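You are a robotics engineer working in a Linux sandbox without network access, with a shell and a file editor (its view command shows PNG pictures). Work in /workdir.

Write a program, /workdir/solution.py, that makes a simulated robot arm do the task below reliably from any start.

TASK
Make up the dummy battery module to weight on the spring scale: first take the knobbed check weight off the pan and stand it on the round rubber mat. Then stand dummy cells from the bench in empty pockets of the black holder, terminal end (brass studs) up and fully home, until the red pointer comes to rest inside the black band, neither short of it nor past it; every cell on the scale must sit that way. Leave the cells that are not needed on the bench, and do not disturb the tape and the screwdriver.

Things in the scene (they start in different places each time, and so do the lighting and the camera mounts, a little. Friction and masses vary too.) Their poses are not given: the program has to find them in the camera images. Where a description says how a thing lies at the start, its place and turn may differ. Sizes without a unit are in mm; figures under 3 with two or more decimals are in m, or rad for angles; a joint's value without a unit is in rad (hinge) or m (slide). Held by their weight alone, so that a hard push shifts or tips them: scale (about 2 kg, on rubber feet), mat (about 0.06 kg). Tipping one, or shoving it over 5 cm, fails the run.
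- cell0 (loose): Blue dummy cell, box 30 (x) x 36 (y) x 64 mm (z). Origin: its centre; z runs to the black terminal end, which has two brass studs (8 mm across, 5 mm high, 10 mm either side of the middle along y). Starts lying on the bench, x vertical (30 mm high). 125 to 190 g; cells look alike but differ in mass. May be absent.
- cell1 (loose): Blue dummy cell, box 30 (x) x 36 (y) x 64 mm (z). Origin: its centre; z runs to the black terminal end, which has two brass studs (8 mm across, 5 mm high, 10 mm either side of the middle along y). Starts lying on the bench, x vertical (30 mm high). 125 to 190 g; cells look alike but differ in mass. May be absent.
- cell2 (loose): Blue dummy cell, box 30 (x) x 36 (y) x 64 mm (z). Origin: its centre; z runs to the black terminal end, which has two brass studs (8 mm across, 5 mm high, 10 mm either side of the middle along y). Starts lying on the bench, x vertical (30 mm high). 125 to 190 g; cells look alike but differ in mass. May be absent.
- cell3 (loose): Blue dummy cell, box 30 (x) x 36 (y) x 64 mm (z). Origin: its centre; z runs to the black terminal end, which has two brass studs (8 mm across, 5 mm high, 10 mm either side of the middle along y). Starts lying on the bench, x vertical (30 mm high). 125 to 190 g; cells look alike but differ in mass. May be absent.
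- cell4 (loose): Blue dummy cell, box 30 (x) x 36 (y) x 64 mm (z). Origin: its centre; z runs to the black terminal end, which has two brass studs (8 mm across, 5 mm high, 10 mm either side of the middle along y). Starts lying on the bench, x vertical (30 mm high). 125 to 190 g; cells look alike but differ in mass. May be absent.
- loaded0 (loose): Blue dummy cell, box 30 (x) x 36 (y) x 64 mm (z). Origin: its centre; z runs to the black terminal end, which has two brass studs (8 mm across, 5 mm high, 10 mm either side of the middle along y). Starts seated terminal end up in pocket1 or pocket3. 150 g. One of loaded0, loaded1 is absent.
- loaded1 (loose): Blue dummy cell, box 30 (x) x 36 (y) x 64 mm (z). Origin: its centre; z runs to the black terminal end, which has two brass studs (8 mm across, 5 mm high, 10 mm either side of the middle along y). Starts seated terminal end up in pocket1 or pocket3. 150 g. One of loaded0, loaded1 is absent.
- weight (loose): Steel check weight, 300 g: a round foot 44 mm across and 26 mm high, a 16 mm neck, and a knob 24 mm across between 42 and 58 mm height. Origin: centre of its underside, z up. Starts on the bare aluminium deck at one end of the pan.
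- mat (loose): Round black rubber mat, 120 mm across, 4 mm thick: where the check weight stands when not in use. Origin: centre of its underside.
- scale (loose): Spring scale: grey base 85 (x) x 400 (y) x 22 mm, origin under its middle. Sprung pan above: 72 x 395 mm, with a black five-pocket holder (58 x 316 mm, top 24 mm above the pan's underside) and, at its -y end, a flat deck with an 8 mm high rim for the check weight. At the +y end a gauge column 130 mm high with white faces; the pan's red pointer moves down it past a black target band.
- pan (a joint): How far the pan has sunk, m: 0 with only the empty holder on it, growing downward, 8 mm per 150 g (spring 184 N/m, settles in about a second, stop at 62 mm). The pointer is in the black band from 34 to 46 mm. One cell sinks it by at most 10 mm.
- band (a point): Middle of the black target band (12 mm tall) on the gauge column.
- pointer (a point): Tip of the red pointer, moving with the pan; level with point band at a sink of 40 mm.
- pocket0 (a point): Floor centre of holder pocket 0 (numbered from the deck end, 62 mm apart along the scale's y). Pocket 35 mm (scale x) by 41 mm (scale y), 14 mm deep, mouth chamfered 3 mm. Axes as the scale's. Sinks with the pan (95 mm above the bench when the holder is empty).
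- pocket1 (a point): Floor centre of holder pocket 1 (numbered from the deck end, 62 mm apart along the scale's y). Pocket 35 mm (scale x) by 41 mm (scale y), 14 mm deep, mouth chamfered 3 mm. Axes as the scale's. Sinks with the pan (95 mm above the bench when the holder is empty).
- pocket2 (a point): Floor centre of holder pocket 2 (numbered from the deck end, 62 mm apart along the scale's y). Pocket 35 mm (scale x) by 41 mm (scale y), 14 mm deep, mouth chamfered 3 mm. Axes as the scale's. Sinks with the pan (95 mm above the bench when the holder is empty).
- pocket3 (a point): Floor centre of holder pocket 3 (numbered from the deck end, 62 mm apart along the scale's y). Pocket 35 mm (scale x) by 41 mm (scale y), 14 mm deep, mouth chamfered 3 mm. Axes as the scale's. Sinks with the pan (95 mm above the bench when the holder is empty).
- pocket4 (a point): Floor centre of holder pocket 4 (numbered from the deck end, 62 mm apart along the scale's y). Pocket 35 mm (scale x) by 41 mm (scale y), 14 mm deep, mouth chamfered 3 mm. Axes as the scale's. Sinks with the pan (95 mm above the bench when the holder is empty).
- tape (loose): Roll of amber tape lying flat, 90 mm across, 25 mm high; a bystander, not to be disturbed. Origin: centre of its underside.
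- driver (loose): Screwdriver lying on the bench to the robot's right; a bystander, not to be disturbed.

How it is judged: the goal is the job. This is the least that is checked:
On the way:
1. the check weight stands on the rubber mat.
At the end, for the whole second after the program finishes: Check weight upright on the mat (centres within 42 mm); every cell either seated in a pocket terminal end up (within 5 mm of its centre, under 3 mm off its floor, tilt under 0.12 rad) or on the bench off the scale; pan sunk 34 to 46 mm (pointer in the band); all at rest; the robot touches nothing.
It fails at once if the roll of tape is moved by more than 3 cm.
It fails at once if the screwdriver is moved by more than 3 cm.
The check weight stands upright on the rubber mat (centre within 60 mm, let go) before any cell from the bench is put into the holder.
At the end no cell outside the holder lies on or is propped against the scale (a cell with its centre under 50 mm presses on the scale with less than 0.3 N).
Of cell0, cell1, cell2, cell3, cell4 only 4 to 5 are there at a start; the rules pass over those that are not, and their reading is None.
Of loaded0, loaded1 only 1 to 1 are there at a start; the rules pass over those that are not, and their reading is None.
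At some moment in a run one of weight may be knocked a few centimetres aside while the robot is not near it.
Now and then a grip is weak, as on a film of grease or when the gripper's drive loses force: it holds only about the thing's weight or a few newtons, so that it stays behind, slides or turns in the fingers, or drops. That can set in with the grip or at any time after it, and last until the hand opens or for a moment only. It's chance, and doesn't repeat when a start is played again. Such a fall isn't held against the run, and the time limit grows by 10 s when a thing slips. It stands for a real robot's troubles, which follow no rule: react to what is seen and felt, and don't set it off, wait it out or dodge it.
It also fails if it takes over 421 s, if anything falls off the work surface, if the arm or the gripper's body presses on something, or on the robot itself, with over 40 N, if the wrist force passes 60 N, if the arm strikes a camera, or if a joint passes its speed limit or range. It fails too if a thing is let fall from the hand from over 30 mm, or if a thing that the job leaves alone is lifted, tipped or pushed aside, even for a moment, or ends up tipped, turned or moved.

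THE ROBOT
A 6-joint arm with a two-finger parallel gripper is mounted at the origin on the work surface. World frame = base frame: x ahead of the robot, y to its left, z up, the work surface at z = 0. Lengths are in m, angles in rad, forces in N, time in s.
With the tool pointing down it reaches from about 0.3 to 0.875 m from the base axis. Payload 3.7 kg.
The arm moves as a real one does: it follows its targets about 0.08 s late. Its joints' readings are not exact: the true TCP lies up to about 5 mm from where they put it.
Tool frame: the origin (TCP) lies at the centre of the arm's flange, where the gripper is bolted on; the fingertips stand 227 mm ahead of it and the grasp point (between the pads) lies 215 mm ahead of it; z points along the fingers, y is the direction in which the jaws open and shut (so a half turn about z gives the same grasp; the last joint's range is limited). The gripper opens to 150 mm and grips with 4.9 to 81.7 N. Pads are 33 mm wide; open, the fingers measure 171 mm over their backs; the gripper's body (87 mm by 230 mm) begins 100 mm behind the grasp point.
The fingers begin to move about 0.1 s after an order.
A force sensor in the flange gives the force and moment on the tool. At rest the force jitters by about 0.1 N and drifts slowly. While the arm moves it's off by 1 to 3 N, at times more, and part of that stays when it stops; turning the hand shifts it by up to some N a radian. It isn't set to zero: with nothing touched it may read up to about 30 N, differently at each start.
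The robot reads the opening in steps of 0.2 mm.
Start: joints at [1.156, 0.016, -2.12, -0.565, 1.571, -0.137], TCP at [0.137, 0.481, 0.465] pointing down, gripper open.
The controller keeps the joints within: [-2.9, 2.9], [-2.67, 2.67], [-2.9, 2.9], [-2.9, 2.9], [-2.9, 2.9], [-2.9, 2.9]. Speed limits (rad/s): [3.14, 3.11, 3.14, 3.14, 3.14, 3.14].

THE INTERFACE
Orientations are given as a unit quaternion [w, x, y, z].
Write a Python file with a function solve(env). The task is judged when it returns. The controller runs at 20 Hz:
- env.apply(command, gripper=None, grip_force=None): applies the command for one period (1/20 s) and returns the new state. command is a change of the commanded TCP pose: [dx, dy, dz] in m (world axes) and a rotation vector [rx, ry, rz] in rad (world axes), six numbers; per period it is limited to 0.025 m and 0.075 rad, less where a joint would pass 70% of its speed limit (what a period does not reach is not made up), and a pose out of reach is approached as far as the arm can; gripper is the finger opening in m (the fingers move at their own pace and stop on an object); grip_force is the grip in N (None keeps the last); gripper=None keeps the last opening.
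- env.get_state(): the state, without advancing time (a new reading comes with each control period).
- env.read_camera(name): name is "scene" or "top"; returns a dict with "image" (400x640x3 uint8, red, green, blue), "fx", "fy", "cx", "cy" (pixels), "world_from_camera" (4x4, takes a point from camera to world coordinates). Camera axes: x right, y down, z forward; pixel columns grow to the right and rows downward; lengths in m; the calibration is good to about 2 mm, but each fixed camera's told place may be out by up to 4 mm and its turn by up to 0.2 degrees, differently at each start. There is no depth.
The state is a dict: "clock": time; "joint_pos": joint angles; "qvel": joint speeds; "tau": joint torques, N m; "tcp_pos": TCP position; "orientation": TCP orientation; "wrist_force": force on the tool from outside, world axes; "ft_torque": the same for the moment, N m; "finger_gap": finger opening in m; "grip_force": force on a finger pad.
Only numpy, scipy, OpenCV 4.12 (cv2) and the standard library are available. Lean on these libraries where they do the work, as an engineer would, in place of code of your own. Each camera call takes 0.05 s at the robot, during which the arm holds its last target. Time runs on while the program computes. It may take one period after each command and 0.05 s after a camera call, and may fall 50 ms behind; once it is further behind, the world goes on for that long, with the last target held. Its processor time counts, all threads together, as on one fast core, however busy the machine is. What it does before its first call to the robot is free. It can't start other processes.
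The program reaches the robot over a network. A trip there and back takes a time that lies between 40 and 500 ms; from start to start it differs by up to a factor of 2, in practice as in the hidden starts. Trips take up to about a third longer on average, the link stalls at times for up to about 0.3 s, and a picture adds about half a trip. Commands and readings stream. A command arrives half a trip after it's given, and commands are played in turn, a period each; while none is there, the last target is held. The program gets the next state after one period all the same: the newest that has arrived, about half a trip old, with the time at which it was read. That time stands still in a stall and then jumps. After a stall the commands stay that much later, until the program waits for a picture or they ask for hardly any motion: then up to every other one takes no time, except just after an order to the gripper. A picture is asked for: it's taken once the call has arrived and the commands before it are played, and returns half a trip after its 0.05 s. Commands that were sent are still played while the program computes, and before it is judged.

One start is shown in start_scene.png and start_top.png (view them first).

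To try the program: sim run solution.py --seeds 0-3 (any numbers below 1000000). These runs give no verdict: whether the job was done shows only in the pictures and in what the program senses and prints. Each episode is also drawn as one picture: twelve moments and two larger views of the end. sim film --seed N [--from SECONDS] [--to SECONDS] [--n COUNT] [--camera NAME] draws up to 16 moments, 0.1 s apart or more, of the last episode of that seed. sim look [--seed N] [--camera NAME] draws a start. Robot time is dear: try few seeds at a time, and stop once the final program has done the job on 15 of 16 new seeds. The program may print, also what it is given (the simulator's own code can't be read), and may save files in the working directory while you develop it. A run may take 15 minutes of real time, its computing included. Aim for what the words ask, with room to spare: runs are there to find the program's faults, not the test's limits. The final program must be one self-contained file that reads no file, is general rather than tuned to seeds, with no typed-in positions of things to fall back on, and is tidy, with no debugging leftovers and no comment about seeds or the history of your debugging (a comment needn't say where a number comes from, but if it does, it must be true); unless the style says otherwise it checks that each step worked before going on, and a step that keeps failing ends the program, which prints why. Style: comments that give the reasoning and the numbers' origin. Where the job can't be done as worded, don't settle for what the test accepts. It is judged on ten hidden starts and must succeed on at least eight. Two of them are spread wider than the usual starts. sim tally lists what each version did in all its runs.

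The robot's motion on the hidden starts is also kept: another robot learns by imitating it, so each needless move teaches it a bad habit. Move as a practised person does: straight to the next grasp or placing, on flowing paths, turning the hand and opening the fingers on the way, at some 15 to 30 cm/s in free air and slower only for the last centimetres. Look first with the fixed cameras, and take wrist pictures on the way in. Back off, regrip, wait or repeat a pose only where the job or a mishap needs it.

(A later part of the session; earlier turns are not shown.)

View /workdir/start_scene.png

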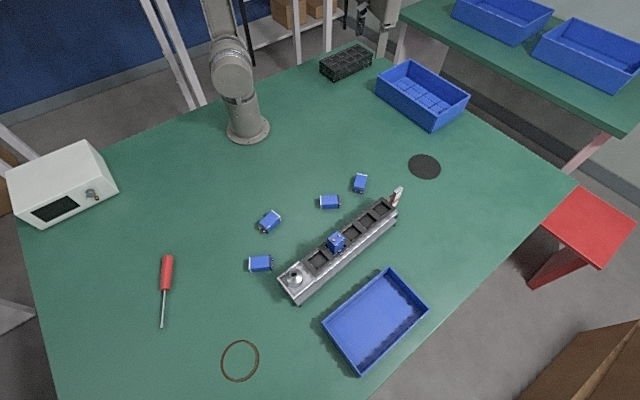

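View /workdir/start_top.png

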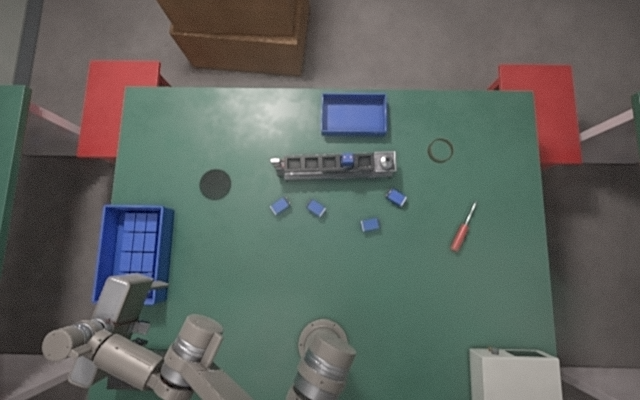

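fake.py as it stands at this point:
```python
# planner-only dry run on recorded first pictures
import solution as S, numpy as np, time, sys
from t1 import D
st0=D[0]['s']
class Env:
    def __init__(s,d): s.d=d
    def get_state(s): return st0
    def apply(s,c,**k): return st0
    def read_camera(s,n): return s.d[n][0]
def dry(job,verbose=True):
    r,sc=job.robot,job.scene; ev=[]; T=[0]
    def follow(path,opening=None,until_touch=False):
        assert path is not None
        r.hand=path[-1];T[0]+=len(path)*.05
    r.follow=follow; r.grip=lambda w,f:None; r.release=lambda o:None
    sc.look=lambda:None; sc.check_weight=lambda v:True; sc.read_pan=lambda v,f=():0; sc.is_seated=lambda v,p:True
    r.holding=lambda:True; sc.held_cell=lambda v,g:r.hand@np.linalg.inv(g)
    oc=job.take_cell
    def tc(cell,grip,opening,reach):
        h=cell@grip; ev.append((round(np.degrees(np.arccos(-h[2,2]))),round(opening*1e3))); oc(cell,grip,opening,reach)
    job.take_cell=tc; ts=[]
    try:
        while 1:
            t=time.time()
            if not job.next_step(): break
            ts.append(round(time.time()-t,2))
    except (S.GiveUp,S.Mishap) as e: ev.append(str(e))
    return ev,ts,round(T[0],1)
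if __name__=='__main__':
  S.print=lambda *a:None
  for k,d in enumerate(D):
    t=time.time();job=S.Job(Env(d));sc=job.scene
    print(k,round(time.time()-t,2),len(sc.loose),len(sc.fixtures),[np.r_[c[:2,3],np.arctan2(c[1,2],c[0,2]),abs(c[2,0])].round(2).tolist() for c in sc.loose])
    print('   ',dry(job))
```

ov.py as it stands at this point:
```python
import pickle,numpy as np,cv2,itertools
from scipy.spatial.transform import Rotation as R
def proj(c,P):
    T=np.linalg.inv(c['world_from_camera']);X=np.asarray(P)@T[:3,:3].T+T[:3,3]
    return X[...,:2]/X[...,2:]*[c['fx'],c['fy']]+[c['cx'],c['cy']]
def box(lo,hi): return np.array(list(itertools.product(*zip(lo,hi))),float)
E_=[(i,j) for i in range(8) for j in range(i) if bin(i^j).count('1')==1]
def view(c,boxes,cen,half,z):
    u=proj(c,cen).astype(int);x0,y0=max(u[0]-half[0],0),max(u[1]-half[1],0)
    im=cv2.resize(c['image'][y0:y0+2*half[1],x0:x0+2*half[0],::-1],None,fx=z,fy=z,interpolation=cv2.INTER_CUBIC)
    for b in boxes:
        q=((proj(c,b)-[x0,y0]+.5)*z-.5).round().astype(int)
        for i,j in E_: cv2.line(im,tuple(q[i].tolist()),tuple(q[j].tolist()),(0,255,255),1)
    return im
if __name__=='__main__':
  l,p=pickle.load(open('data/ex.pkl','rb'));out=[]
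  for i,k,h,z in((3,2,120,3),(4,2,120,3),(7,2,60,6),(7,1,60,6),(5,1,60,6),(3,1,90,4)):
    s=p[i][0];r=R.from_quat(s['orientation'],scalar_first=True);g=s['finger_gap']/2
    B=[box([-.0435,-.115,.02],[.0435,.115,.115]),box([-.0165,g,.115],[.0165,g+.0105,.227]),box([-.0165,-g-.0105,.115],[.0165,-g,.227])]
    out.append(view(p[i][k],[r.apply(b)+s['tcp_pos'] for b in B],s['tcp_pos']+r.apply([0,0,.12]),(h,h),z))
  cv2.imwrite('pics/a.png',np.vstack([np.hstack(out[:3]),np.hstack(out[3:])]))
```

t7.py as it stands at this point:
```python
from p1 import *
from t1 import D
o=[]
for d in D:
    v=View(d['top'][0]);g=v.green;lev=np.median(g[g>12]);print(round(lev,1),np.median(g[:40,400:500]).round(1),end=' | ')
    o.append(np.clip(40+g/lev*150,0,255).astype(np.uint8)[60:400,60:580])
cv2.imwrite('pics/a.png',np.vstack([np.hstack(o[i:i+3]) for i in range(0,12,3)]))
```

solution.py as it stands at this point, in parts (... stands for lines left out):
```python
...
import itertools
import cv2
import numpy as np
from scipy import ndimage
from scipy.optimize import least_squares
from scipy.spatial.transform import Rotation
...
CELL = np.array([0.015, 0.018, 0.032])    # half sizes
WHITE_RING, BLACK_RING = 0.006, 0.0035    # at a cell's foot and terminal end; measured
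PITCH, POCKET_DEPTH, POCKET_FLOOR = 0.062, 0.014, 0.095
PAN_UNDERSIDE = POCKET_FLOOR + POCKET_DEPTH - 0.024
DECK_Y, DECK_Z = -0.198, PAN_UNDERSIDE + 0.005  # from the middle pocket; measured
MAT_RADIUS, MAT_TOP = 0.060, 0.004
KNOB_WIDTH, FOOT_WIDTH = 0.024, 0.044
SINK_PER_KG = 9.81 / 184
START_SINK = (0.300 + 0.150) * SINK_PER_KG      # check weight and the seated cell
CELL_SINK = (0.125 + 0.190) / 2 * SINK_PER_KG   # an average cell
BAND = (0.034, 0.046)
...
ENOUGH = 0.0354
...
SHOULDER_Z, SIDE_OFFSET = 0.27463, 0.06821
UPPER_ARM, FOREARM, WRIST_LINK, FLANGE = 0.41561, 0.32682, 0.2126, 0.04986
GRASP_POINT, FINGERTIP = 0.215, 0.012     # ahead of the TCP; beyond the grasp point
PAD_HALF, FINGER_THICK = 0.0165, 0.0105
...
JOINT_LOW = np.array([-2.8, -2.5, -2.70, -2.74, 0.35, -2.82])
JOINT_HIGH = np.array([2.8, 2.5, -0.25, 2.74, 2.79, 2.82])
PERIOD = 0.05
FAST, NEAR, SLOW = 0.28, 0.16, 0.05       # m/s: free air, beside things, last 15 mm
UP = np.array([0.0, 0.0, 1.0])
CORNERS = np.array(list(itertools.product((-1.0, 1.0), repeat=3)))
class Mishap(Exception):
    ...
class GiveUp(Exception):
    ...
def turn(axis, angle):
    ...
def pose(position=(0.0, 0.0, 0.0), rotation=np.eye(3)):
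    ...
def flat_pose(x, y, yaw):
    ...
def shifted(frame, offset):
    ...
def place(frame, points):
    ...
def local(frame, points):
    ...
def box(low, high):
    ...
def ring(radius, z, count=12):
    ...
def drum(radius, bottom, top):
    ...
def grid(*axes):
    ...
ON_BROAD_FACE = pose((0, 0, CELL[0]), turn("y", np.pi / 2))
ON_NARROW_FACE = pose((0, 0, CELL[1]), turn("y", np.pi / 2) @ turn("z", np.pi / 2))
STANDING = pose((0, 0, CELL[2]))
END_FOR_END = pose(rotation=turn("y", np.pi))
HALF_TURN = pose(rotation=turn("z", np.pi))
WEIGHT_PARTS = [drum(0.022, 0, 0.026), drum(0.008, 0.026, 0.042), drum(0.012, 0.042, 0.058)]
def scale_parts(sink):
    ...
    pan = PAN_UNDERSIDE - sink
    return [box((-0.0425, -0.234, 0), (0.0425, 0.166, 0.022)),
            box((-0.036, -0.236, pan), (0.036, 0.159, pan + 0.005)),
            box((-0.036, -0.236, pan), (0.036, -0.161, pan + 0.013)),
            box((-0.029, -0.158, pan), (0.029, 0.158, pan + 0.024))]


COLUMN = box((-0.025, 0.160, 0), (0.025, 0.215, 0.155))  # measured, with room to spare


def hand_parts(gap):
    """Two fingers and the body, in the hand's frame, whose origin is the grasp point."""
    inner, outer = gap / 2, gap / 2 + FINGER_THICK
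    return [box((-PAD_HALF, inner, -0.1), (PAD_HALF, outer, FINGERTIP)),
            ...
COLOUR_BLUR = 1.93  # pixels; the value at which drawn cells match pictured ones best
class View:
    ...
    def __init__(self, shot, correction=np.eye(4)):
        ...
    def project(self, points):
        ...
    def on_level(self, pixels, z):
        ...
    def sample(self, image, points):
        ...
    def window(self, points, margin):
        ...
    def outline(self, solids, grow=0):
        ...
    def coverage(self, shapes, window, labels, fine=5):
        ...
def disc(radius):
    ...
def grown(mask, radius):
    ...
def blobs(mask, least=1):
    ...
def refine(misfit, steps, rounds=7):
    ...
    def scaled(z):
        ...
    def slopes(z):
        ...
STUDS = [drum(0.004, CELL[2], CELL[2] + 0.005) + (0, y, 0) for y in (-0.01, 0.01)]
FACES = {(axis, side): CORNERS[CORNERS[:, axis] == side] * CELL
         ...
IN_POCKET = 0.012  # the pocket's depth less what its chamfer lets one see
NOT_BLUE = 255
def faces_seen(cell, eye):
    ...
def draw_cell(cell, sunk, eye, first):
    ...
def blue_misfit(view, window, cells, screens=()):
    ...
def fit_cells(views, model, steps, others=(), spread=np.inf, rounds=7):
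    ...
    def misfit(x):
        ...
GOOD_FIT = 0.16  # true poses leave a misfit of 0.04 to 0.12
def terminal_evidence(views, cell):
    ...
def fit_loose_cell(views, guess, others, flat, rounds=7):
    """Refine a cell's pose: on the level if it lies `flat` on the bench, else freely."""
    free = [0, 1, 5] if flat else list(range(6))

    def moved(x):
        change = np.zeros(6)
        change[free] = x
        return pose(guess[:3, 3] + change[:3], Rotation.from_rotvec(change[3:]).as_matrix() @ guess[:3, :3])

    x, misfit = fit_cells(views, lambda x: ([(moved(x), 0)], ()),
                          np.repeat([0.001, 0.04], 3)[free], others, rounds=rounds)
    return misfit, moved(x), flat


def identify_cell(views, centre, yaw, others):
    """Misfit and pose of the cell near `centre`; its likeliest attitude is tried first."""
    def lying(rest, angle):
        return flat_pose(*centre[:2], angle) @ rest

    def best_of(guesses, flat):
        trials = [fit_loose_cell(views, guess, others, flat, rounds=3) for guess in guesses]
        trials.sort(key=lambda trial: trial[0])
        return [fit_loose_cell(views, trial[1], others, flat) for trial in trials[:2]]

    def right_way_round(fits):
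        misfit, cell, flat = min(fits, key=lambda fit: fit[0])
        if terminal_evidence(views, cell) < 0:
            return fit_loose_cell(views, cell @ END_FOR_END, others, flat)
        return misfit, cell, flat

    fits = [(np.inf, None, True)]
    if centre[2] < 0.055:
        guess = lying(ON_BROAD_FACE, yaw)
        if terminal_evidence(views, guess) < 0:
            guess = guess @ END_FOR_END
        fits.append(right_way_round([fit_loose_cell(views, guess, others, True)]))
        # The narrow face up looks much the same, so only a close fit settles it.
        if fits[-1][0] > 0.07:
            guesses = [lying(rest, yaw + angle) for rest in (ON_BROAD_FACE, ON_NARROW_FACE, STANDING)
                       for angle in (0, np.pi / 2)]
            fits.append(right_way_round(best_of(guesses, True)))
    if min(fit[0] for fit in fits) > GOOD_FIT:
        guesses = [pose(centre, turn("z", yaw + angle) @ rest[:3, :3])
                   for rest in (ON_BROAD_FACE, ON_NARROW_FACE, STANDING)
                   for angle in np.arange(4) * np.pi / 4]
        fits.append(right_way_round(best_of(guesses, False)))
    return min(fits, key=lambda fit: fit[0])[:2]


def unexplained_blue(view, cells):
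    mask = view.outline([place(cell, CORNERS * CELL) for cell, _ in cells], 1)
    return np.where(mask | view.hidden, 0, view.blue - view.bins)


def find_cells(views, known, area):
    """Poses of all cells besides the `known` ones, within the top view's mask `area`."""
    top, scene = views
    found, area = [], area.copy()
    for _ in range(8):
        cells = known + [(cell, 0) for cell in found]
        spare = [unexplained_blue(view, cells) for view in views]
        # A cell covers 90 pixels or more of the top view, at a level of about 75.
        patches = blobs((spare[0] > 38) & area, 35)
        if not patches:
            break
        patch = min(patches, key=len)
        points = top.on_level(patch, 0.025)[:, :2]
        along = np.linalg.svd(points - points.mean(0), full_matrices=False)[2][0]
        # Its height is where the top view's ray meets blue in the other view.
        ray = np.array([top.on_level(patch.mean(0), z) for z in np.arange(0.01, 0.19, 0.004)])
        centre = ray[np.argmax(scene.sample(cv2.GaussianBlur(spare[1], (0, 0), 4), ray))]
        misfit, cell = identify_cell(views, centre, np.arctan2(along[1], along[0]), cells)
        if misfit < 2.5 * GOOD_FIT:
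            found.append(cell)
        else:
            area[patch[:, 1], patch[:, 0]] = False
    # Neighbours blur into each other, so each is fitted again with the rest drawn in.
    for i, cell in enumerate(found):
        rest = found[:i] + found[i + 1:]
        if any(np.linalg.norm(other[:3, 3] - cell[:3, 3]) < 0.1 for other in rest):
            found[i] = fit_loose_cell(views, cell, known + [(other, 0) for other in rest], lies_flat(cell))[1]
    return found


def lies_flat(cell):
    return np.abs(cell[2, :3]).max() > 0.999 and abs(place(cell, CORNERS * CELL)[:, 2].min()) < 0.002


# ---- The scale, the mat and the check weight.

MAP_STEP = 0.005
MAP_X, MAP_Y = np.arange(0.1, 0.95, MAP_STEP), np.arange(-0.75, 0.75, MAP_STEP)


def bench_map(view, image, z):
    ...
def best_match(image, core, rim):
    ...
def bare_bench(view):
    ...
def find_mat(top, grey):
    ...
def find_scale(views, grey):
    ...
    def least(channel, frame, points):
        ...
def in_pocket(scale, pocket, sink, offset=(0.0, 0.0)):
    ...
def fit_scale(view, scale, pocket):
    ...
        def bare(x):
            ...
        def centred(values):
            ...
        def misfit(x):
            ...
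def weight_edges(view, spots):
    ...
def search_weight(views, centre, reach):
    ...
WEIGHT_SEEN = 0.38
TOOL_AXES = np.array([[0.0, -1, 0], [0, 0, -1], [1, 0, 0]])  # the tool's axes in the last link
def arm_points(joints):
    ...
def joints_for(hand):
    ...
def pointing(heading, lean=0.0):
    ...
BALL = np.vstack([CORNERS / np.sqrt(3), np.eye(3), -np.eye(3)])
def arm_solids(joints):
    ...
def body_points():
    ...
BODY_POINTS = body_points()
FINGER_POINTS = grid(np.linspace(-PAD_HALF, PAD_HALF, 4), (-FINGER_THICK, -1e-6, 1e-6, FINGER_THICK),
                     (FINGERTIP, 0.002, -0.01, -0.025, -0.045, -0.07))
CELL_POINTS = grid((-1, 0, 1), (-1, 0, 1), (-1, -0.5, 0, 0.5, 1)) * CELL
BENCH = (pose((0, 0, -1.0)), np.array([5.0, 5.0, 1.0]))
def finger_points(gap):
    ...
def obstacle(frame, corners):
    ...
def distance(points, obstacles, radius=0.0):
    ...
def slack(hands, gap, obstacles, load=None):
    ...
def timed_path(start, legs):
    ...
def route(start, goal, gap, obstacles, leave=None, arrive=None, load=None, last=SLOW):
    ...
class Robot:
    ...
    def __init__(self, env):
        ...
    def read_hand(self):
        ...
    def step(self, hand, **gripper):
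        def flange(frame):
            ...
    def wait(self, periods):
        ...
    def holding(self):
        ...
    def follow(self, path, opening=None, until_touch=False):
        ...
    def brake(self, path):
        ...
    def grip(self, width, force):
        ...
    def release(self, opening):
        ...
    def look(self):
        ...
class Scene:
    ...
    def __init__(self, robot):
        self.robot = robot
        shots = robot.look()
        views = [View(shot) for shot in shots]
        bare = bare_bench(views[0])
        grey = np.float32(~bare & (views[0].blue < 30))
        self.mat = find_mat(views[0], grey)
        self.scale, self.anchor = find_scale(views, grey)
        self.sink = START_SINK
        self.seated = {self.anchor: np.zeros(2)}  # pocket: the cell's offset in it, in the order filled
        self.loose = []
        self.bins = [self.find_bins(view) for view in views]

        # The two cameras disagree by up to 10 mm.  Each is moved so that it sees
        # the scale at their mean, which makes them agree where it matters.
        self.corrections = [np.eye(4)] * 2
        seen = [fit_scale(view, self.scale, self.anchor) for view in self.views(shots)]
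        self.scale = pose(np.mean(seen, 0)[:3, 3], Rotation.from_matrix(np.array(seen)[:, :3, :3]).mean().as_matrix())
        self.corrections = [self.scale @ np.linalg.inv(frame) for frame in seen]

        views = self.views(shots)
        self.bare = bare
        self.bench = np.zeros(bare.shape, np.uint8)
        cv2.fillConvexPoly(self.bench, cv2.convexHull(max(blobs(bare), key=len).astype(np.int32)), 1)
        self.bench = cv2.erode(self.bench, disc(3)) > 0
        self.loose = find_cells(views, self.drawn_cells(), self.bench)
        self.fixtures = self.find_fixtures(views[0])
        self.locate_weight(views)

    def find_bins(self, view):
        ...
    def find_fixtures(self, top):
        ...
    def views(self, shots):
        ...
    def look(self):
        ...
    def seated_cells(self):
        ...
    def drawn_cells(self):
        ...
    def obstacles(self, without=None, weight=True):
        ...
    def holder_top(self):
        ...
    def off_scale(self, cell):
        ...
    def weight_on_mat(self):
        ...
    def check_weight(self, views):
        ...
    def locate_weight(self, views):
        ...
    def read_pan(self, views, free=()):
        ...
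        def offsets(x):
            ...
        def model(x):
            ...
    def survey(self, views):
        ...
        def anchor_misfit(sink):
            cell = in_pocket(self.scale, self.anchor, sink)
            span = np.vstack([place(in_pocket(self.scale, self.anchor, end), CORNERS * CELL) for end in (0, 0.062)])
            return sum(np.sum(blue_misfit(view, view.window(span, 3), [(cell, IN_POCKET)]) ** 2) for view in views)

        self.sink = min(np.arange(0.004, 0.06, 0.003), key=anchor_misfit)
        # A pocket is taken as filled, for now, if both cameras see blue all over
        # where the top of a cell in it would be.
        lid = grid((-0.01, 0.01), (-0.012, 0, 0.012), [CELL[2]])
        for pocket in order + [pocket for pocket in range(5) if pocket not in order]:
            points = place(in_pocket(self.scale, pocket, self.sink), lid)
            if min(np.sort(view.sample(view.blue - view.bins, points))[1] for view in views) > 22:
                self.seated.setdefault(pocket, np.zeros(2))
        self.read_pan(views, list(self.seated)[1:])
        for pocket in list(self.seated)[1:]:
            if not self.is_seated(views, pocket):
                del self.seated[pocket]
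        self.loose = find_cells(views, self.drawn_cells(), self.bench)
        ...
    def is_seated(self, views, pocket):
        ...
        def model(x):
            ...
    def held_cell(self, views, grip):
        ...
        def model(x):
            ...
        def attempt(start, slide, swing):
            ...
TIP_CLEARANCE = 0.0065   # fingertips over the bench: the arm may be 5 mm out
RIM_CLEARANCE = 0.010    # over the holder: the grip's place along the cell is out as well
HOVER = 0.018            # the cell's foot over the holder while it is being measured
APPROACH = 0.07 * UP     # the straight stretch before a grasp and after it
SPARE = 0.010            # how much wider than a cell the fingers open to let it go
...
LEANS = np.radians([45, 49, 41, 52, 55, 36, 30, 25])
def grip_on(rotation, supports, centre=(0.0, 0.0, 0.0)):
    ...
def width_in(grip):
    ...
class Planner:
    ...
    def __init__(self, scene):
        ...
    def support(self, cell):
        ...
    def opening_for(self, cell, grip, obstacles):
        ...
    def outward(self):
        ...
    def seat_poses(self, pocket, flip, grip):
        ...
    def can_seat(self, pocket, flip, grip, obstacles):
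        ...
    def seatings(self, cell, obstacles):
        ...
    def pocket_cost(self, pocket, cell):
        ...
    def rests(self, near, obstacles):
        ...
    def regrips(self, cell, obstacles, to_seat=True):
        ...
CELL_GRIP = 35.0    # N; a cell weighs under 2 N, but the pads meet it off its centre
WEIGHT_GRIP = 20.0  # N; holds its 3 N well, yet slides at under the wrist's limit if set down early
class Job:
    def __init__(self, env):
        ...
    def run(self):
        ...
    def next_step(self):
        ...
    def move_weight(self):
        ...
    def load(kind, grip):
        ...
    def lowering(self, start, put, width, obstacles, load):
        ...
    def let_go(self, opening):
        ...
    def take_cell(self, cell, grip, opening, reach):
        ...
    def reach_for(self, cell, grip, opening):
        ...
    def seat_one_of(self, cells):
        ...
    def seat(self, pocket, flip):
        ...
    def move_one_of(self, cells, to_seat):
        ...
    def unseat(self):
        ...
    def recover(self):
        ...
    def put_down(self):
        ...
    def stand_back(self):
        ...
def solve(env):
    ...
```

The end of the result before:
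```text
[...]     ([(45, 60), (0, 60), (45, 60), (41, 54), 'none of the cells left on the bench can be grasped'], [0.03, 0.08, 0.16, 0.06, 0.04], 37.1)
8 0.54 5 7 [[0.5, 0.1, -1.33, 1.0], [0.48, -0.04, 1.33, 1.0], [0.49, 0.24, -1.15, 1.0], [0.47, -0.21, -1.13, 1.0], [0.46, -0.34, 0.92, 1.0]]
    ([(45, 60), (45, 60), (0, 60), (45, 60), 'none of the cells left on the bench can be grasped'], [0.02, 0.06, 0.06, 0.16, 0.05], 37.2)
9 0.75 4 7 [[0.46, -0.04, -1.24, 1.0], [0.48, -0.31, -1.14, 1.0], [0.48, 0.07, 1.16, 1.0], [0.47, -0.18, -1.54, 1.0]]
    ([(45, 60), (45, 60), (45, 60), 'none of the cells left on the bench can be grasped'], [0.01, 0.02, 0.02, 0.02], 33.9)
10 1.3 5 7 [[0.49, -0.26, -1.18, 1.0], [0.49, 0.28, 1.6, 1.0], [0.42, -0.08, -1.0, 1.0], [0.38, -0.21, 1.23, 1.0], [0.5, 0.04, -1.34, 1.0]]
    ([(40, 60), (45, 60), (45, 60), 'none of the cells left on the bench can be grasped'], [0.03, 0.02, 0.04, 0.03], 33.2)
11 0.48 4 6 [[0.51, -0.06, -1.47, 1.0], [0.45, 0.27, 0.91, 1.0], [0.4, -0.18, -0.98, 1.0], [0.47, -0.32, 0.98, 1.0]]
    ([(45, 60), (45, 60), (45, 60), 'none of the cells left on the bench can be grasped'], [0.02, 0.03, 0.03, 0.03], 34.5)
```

```bash
cd /workdir; cat > t8.py <<'E'
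from solution import *
import solution as S
np.set_printoptions(suppress=True,linewidth=150,precision=2)
S.JOINT_LOW[:]=-3.1
for x in(.6,.66):
 for z in(.125,.098):
  for b in (35,40,45,50,55):
    h=pose((x-.011,0,z),pointing(0,np.radians(b)));q=joints_for(h);print(x,z,b,q,arm_points(np.nan_to_num(q))[0][2],slack(h[None],.046,[]))
from fake import *
S.JOINT_LOW[:]=[-2.8, -2.5, -2.70, -2.74, 0.35, -2.82]
job=Job(Env(D[9]));print(dry(job));sc=job.scene;pl=job.planner;c=sc.loose[0];print(sc.seated,c)
ob=sc.obstacles(without=c)
for f,h in sc.fixtures:print(f[:3,3],h)
g=grip_on(pointing(0,.785),[(STANDING,.024)]);g[0,3]=-.011
for p in range(5):
  a,b,d=pl.seat_poses(p,np.eye(4),g);print(p,slack(np.array([a,shifted(b,UP*CELL_SINK),d]),.046,ob)*1e3)
E
python3 t8.py
```

```text
0.6 0.125 35 [-0.16  0.87 -2.46 -2.36  1.66 -0.13] [ 0.25 -0.04  0.22] [0.04]
0.6 0.125 40 [-0.16  0.98 -2.46 -2.56  1.68 -0.13] [ 0.25 -0.04  0.19] [0.04]
0.6 0.125 45 [-0.17  1.09 -2.44 -2.74  1.69 -0.12] [ 0.24 -0.04  0.16] [0.04]
0.6 0.125 50 [-0.18  1.2  -2.4  -2.89  1.71 -0.11] [ 0.24 -0.04  0.13] [0.04]
0.6 0.125 55 [-0.18  1.29 -2.35 -3.02  1.72 -0.11] [ 0.24 -0.04  0.1 ] [0.04]
0.6 0.098 35 [-0.16  0.97 -2.44 -2.44  1.66 -0.13] [ 0.25 -0.04  0.19] [0.04]
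0.6 0.098 40 [-0.16  1.08 -2.43 -2.63  1.68 -0.13] [ 0.25 -0.04  0.17] [0.04]
0.6 0.098 45 [-0.17  1.18 -2.4  -2.79  1.69 -0.12] [ 0.24 -0.04  0.14] [0.04]
0.6 0.098 50 [-0.18  1.28 -2.36 -2.93  1.71 -0.11] [ 0.24 -0.04  0.11] [0.04]
0.6 0.098 55 [-0.18  1.37 -2.3  -3.05  1.72 -0.11] [ 0.24 -0.04  0.08] [0.02]
0.66 0.125 35 [-0.14  0.85 -2.27 -2.16  1.65 -0.11] [ 0.31 -0.04  0.22] [0.04]
0.66 0.125 40 [-0.14  0.95 -2.28 -2.35  1.66 -0.11] [ 0.31 -0.04  0.19] [0.04]
0.66 0.125 45 [-0.15  1.04 -2.26 -2.51  1.68 -0.11] [ 0.3  -0.05  0.16] [0.04]
0.66 0.125 50 [-0.15  1.13 -2.24 -2.66  1.69 -0.1 ] [ 0.3  -0.05  0.13] [0.04]
0.66 0.125 55 [-0.16  1.22 -2.19 -2.79  1.7  -0.09] [ 0.3  -0.05  0.1 ] [0.04]
0.66 0.098 35 [-0.14  0.94 -2.26 -2.23  1.65 -0.11] [ 0.31 -0.04  0.19] [0.04]
0.66 0.098 40 [-0.14  1.03 -2.25 -2.4   1.66 -0.11] [ 0.31 -0.04  0.17] [0.04]
0.66 0.098 45 [-0.15  1.12 -2.23 -2.56  1.68 -0.11] [ 0.3  -0.05  0.14] [0.04]
0.66 0.098 50 [-0.15  1.21 -2.2  -2.7   1.69 -0.1 ] [ 0.3  -0.05  0.11] [0.04]
0.66 0.098 55 [-0.16  1.29 -2.15 -2.82  1.7  -0.09] [ 0.3  -0.05  0.08] [0.02]
Pocket 2 filled; the pan has sunk 16.4 mm.
Pocket 0 filled; the pan has sunk 24.8 mm.
Pocket 1 filled; the pan has sunk 33.2 mm.
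([(45, 60), (45, 60), (45, 60), 'none of the cells left on the bench can be grasped'], [0.01, 0.02, 0.02, 0.02], 33.9)
{3: array([0., 0.]), 2: array([0., 0.]), 0: array([0., 0.]), 1: array([0., 0.])} [[ 0.   -0.95  0.32  0.46]
 [-0.   -0.32 -0.95 -0.04]
 [ 1.    0.   -0.    0.01]
 [ 0.    0.    0.    1.  ]]
[ 0.68 -0.36  0.02] [0.05 0.05 0.02]
[ 0.46 -0.49  0.02] [0.02 0.1  0.02]
[0.03 0.01 0.02] [0.05 0.09 0.02]
[-0.01  0.56  0.02] [0.02 0.01 0.02]
[-0.09 -0.64  0.02] [0.1  0.14 0.02]
[ 0.84 -0.1   0.06] [0.09 0.13 0.06]
[0.34 0.66 0.06] [0.14 0.11 0.06]
0 [ 2.  2. 40.]
1 [ 2.  2. 40.]
2 [ 2.  2. 40.]
3 [ 2.  2. 40.]
4 [-0.5 -0.5 40. ]
```

```bash
cd /workdir; python3 - <<'E'
s=open('solution.py').read()
def rep(a,b):
    global s
    assert s.count(a)==1,(a,s.count(a)); s=s.replace(a,b)
rep("box((-0.025, 0.160, 0), (0.025, 0.215, 0.155))  # measured, with room to spare","box((-0.020, 0.166, 0), (0.020, 0.205, 0.135))  # measured, with a few mm to spare")
rep("-2.70, -2.74, 0.35","-2.70, -2.82, 0.35")
a=s.index("def identify_cell");b=s.index("def unexplained_blue")
s=s[:a]+'''def identify_cell(views, centre, yaw, others, untouched):
    """Misfit and pose of the cell near `centre`.  An `untouched` one lies on a broad face."""
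    def lying(rest, angle):
        return flat_pose(*centre[:2], angle) @ rest

    def best_of(guesses, flat):
        trials = sorted((fit_loose_cell(views, guess, others, flat, rounds=3) for guess in guesses),
                        key=lambda trial: trial[0])
        fits = []
        for _, cell in trials[:2]:
            if terminal_evidence(views, cell) < 0:
                cell = cell @ END_FOR_END
            fits.append(fit_loose_cell(views, cell, others, flat))
        return fits

    fits = []
    if untouched or centre[2] < 0.055:
        fits += best_of([lying(ON_BROAD_FACE, yaw)], True)
        # With the narrow face up it looks much the same, so only a close fit settles it.
        if not untouched and fits[0][0] > 0.06:
            fits += best_of([lying(rest, yaw + angle) for rest in (ON_BROAD_FACE, ON_NARROW_FACE, STANDING)
                             for angle in (0, np.pi / 2)], True)
    if not untouched and all(misfit > GOOD_FIT for misfit, _ in fits):
        fits += best_of([pose(centre, turn("z", yaw + angle) @ rest[:3, :3])
                         for rest in (ON_BROAD_FACE, ON_NARROW_FACE, STANDING)
                         for angle in np.arange(4) * np.pi / 4], False)
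    return min(fits, key=lambda fit: fit[0])


'''+s[b:]
rep("return misfit, moved(x), flat","return misfit, moved(x)")
a=s.index("def find_cells");b=s.index("# ---- The scale, the mat")
s=s[:a]+'''def find_cells(views, known, area, untouched=False):
    """Poses of all cells besides the `known` ones, within the top view's mask `area`."""
    top, scene = views
    found, area = [], area.copy()
    for _ in range(8):
        cells = known + [(cell, 0) for cell in found]
        spare = [unexplained_blue(view, cells) for view in views]
        # A cell covers 90 pixels or more of the top view, at a level of about 75.
        patches = blobs((spare[0] > 38) & area, 35)
        if not patches:
            break
        # Each patch gets a rough guess: its height is where the top view's ray
        # meets blue in the other view, its heading is its long axis.
        guesses, smooth = [], cv2.GaussianBlur(spare[1], (0, 0), 4)
        for patch in patches:
            if len(patch) > 300:  # two cells touching: start on one half
                spread = patch - patch.mean(0)
                patch = patch[spread @ long_axis(spread) > 0]
            ray = np.array([top.on_level(patch.mean(0), z) for z in np.arange(0.01, 0.19, 0.004)])
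            centre = top.on_level(patch.mean(0), 0.018) if untouched else ray[np.argmax(scene.sample(smooth, ray))]
            along = long_axis(top.on_level(patch, 0.025)[:, :2])
            guesses.append(pose(centre, turn("z", np.arctan2(along[1], along[0])) @ ON_BROAD_FACE[:3, :3]))
        # Neighbours blur into each other, so the rest are drawn in while one is fitted.
        first = guesses[0]
        misfit, cell = identify_cell(views, first[:3, 3], np.arctan2(first[1, 2], first[0, 2]),
                                     cells + [(guess, 0) for guess in guesses[1:]], untouched)
        if misfit < (0.7 if len(patches[0]) > 300 else 2.5 * GOOD_FIT):
            found.append(cell)
        else:
            area[patches[0][:, 1], patches[0][:, 0]] = False
    return found


def long_axis(points):
    return np.linalg.svd(points - points.mean(0), full_matrices=False)[2][0]


'''+s[b:]
rep("self.loose = find_cells(views, self.drawn_cells(), self.bench)\n        self.fixtures","self.loose = find_cells(views, self.drawn_cells(), self.bench, untouched=True)\n        self.fixtures")
open('solution.py','w').write(s)
E
OMP_NUM_THREADS=1 python3 fake.py
cat > dev.sh <<'E'
cat solution.py devtail.py > dev.py; sim run dev.py --seeds $1
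E
sh dev.sh 0-0
```

```text
0 0.63 5 7 [[0.49, -0.15, -0.86, 1.0], [0.47, 0.24, -1.16, 1.0], [0.46, -0.26, 1.43, 1.0], [0.43, -0.01, 1.51, 1.0], [0.41, 0.11, -0.67, 1.0]]
    ([(45, 60), (45, 60), (45, 60), (45, 60)], [0.01, 0.03, 0.03, 0.03, 0.03], 41.8)
1 0.61 4 7 [[0.53, 0.26, 1.17, 1.0], [0.49, -0.21, -1.3, 1.0], [0.47, -0.0, 1.46, 1.0], [0.41, -0.27, -1.15, 1.0]]
    ([(45, 60), (45, 60), (45, 60), (45, 60)], [0.02, 0.03, 0.03, 0.02, 0.02], 41.5)
2 0.64 5 8 [[0.53, -0.08, 1.15, 1.0], [0.49, 0.18, 0.87, 1.0], [0.49, -0.2, -1.28, 1.0], [0.41, 0.14, -0.98, 1.0], [0.39, -0.32, -1.28, 1.0]]
    ([(45, 60), (45, 54), (45, 60), (15, 60), (45, 60)], [0.02, 0.05, 0.05, 0.05, 0.13, 0.04], 45.2)
3 0.54 4 6 [[0.49, 0.22, -1.07, 1.0], [0.49, -0.21, 1.17, 1.0], [0.42, -0.02, -1.35, 1.0], [0.39, -0.26, -1.45, 1.0]]
    ([(45, 60), (35, 60), (45, 60), (0, 60), (45, 60)], [0.01, 0.04, 0.02, 0.03, 0.08, 0.02], 44.6)
4 0.64 5 7 [[0.5, -0.05, 1.08, 1.0], [0.49, -0.24, -0.85, 1.0], [0.45, 0.27, 1.12, 1.0], [0.41, 0.13, -1.16, 1.0], [0.4, -0.14, -0.99, 1.0]]
    ([(45, 60), (45, 60), (49, 60), (30, 60), (49, 60)], [0.02, 0.04, 0.04, 0.06, 0.26, 0.04], 45.2)
5 0.56 4 7 [[0.54, -0.12, -1.16, 1.0], [0.51, 0.02, 1.63, 1.0], [0.46, 0.28, 1.12, 1.0], [0.44, 0.11, -1.06, 1.0]]
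    ([(45, 60), (45, 60), (38, 60), (30, 60), (45, 60)], [0.01, 0.05, 0.05, 0.04, 0.09, 0.02], 44.3)
6 0.66 5 8 [[0.51, -0.05, 1.42, 1.0], [0.47, 0.07, -1.2, 1.0], [0.47, -0.32, 1.5, 1.0], [0.46, -0.11, -0.77, 1.0], [0.47, 0.24, -1.27, 1.0]]
    ([(45, 60), (15, 60), (45, 60), (0, 60), (45, 60), (0, 60), (49, 60)], [0.03, 0.04, 0.14, 0.07, 0.14, 0.05, 0.08, 0.02], 53.6)
7 0.67 5 6 [[0.48, 0.08, 1.27, 1.0], [0.47, -0.28, 1.14, 1.0], [0.43, 0.18, -1.17, 1.0], [0.42, -0.04, -1.2, 1.0], [0.42, -0.21, -1.58, 1.0]]
    ([(38, 60), (45, 60), (45, 54), (45, 60)], [0.02, 0.04, 0.05, 0.05, 0.04], 41.4)
8 0.63 5 7 [[0.5, 0.1, -1.33, 1.0], [0.49, 0.24, -1.14, 1.0], [0.48, -0.04, 1.32, 1.0], [0.47, -0.21, -1.13, 1.0], [0.46, -0.34, 0.93, 1.0]]
seed 0: ran (60.79 s, 5.67 s of it while the program computed)
  peaks (forces smoothed over 0.04 s; joint_speed as a share of its limit): {'wrist_N': 7.13, 'joint_speed': 0.48}
  printed:
    Mishap: the arm hides the check weight.
    Pocket 2 filled; the pan has sunk 16.0 mm.
    Pocket 1 filled; the pan has sunk 26.8 mm.
    Mishap: the cell does not look seated in pocket 4.
    Stopped: a fallen cell lies on the scale where the hand cannot take it.
    runs/r000_32182.pkl
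seed 0 drawn, picture: /workdir/pics/film_14_0.png
1 run
/workdir/fake.py:20: RuntimeWarning: invalid value encountered in arccos
  h=cell@grip; ev.append((round(np.degrees(np.arccos(-h[2,2]))),round(opening*1e3))); oc(cell,grip,opening,reach)
Traceback (most recent call last):
  File "/workdir/fake.py", line 34, in <module>
    print('   ',dry(job))
                ~~~^^^^^
  File "/workdir/fake.py", line 25, in dry
    if not job.next_step(): break
           ~~~~~~~~~~~~~^^
  File "/workdir/solution.py", line 1270, in next_step
    if not (self.seat_one_of(cells) or self.move_one_of(cells, True)):
                                       ~~~~~~~~~~~~~~~~^^^^^^^^^^^^^
  File "/workdir/solution.py", line 1410, in move_one_of
    self.take_cell(cell, grip, opening, reach)
    ~~~~~~~~~~~~~~^^^^^^^^^^^^^^^^^^^^^^^^^^^^
  File "/workdir/fake.py", line 20, in tc
    h=cell@grip; ev.append((round(np.degrees(np.arccos(-h[2,2]))),round(opening*1e3))); oc(cell,grip,opening,reach)
                            ~~~~~^^^^^^^^^^^^^^^^^^^^^^^^^^^^^^^^
ValueError: cannot convert float NaN to integer
```

View /workdir/pics/film_14_0.png

```bash
cd /workdir; wc -l solution.py; sed -i 's/np.arccos(-h\[2,2\])/np.arccos(min(1,-h[2,2]))/' fake.py
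cat > sheet.py <<'E'
import pickle,sys,glob,cv2,numpy as np
def load(n): return pickle.load(open(glob.glob(f'runs/r{int(n):03d}_*')[0],'rb'))
def looks(L):
    out=[]
    for i,e in enumerate(L):
        if e[0]=='cam' and e[1]=='top' and L[i+1][0]=='cam': out.append(([e[2],L[i+1][2]],L[i+2][1]))
    return out
if __name__=='__main__':
    from ov import proj
    K=looks(load(sys.argv[1]));idx=[int(a) for a in sys.argv[2:]] or range(len(K));T=[]
    for i in idx:
        sh,st=K[i];row=[]
        for c,(w,h) in zip(sh,((110,50),(110,80))):
            u=proj(c,[.6,.1,.08]).astype(int);im=c['image'][u[1]-h:u[1]+h,u[0]-w:u[0]+w,::-1]
            row.append(cv2.resize(im,None,fx=3,fy=3,interpolation=cv2.INTER_CUBIC))
        im=np.vstack(row);cv2.putText(im,f"{i} t={st['clock']:.1f}",(5,20),0,.7,(0,255,255),2);T.append(im)
    while len(T)%3:T.append(T[0]*0)
    cv2.imwrite('pics/a.png',np.vstack([np.hstack(T[i:i+3]) for i in range(0,len(T),3)]))
E
python3 sheet.py 0
```

View /workdir/pics/a.png

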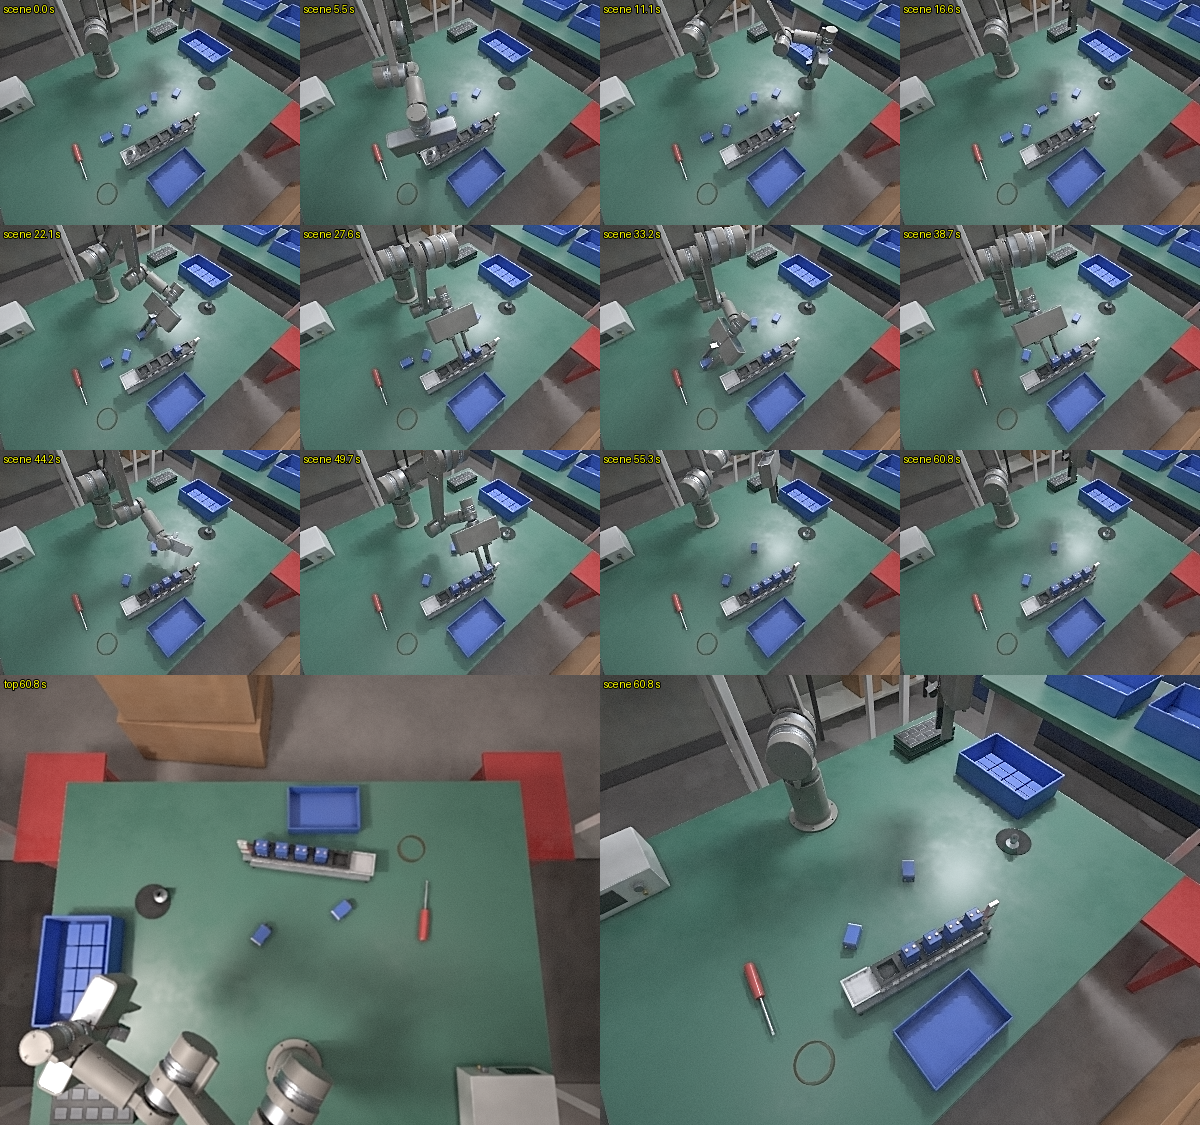

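```text
1487 solution.py
```

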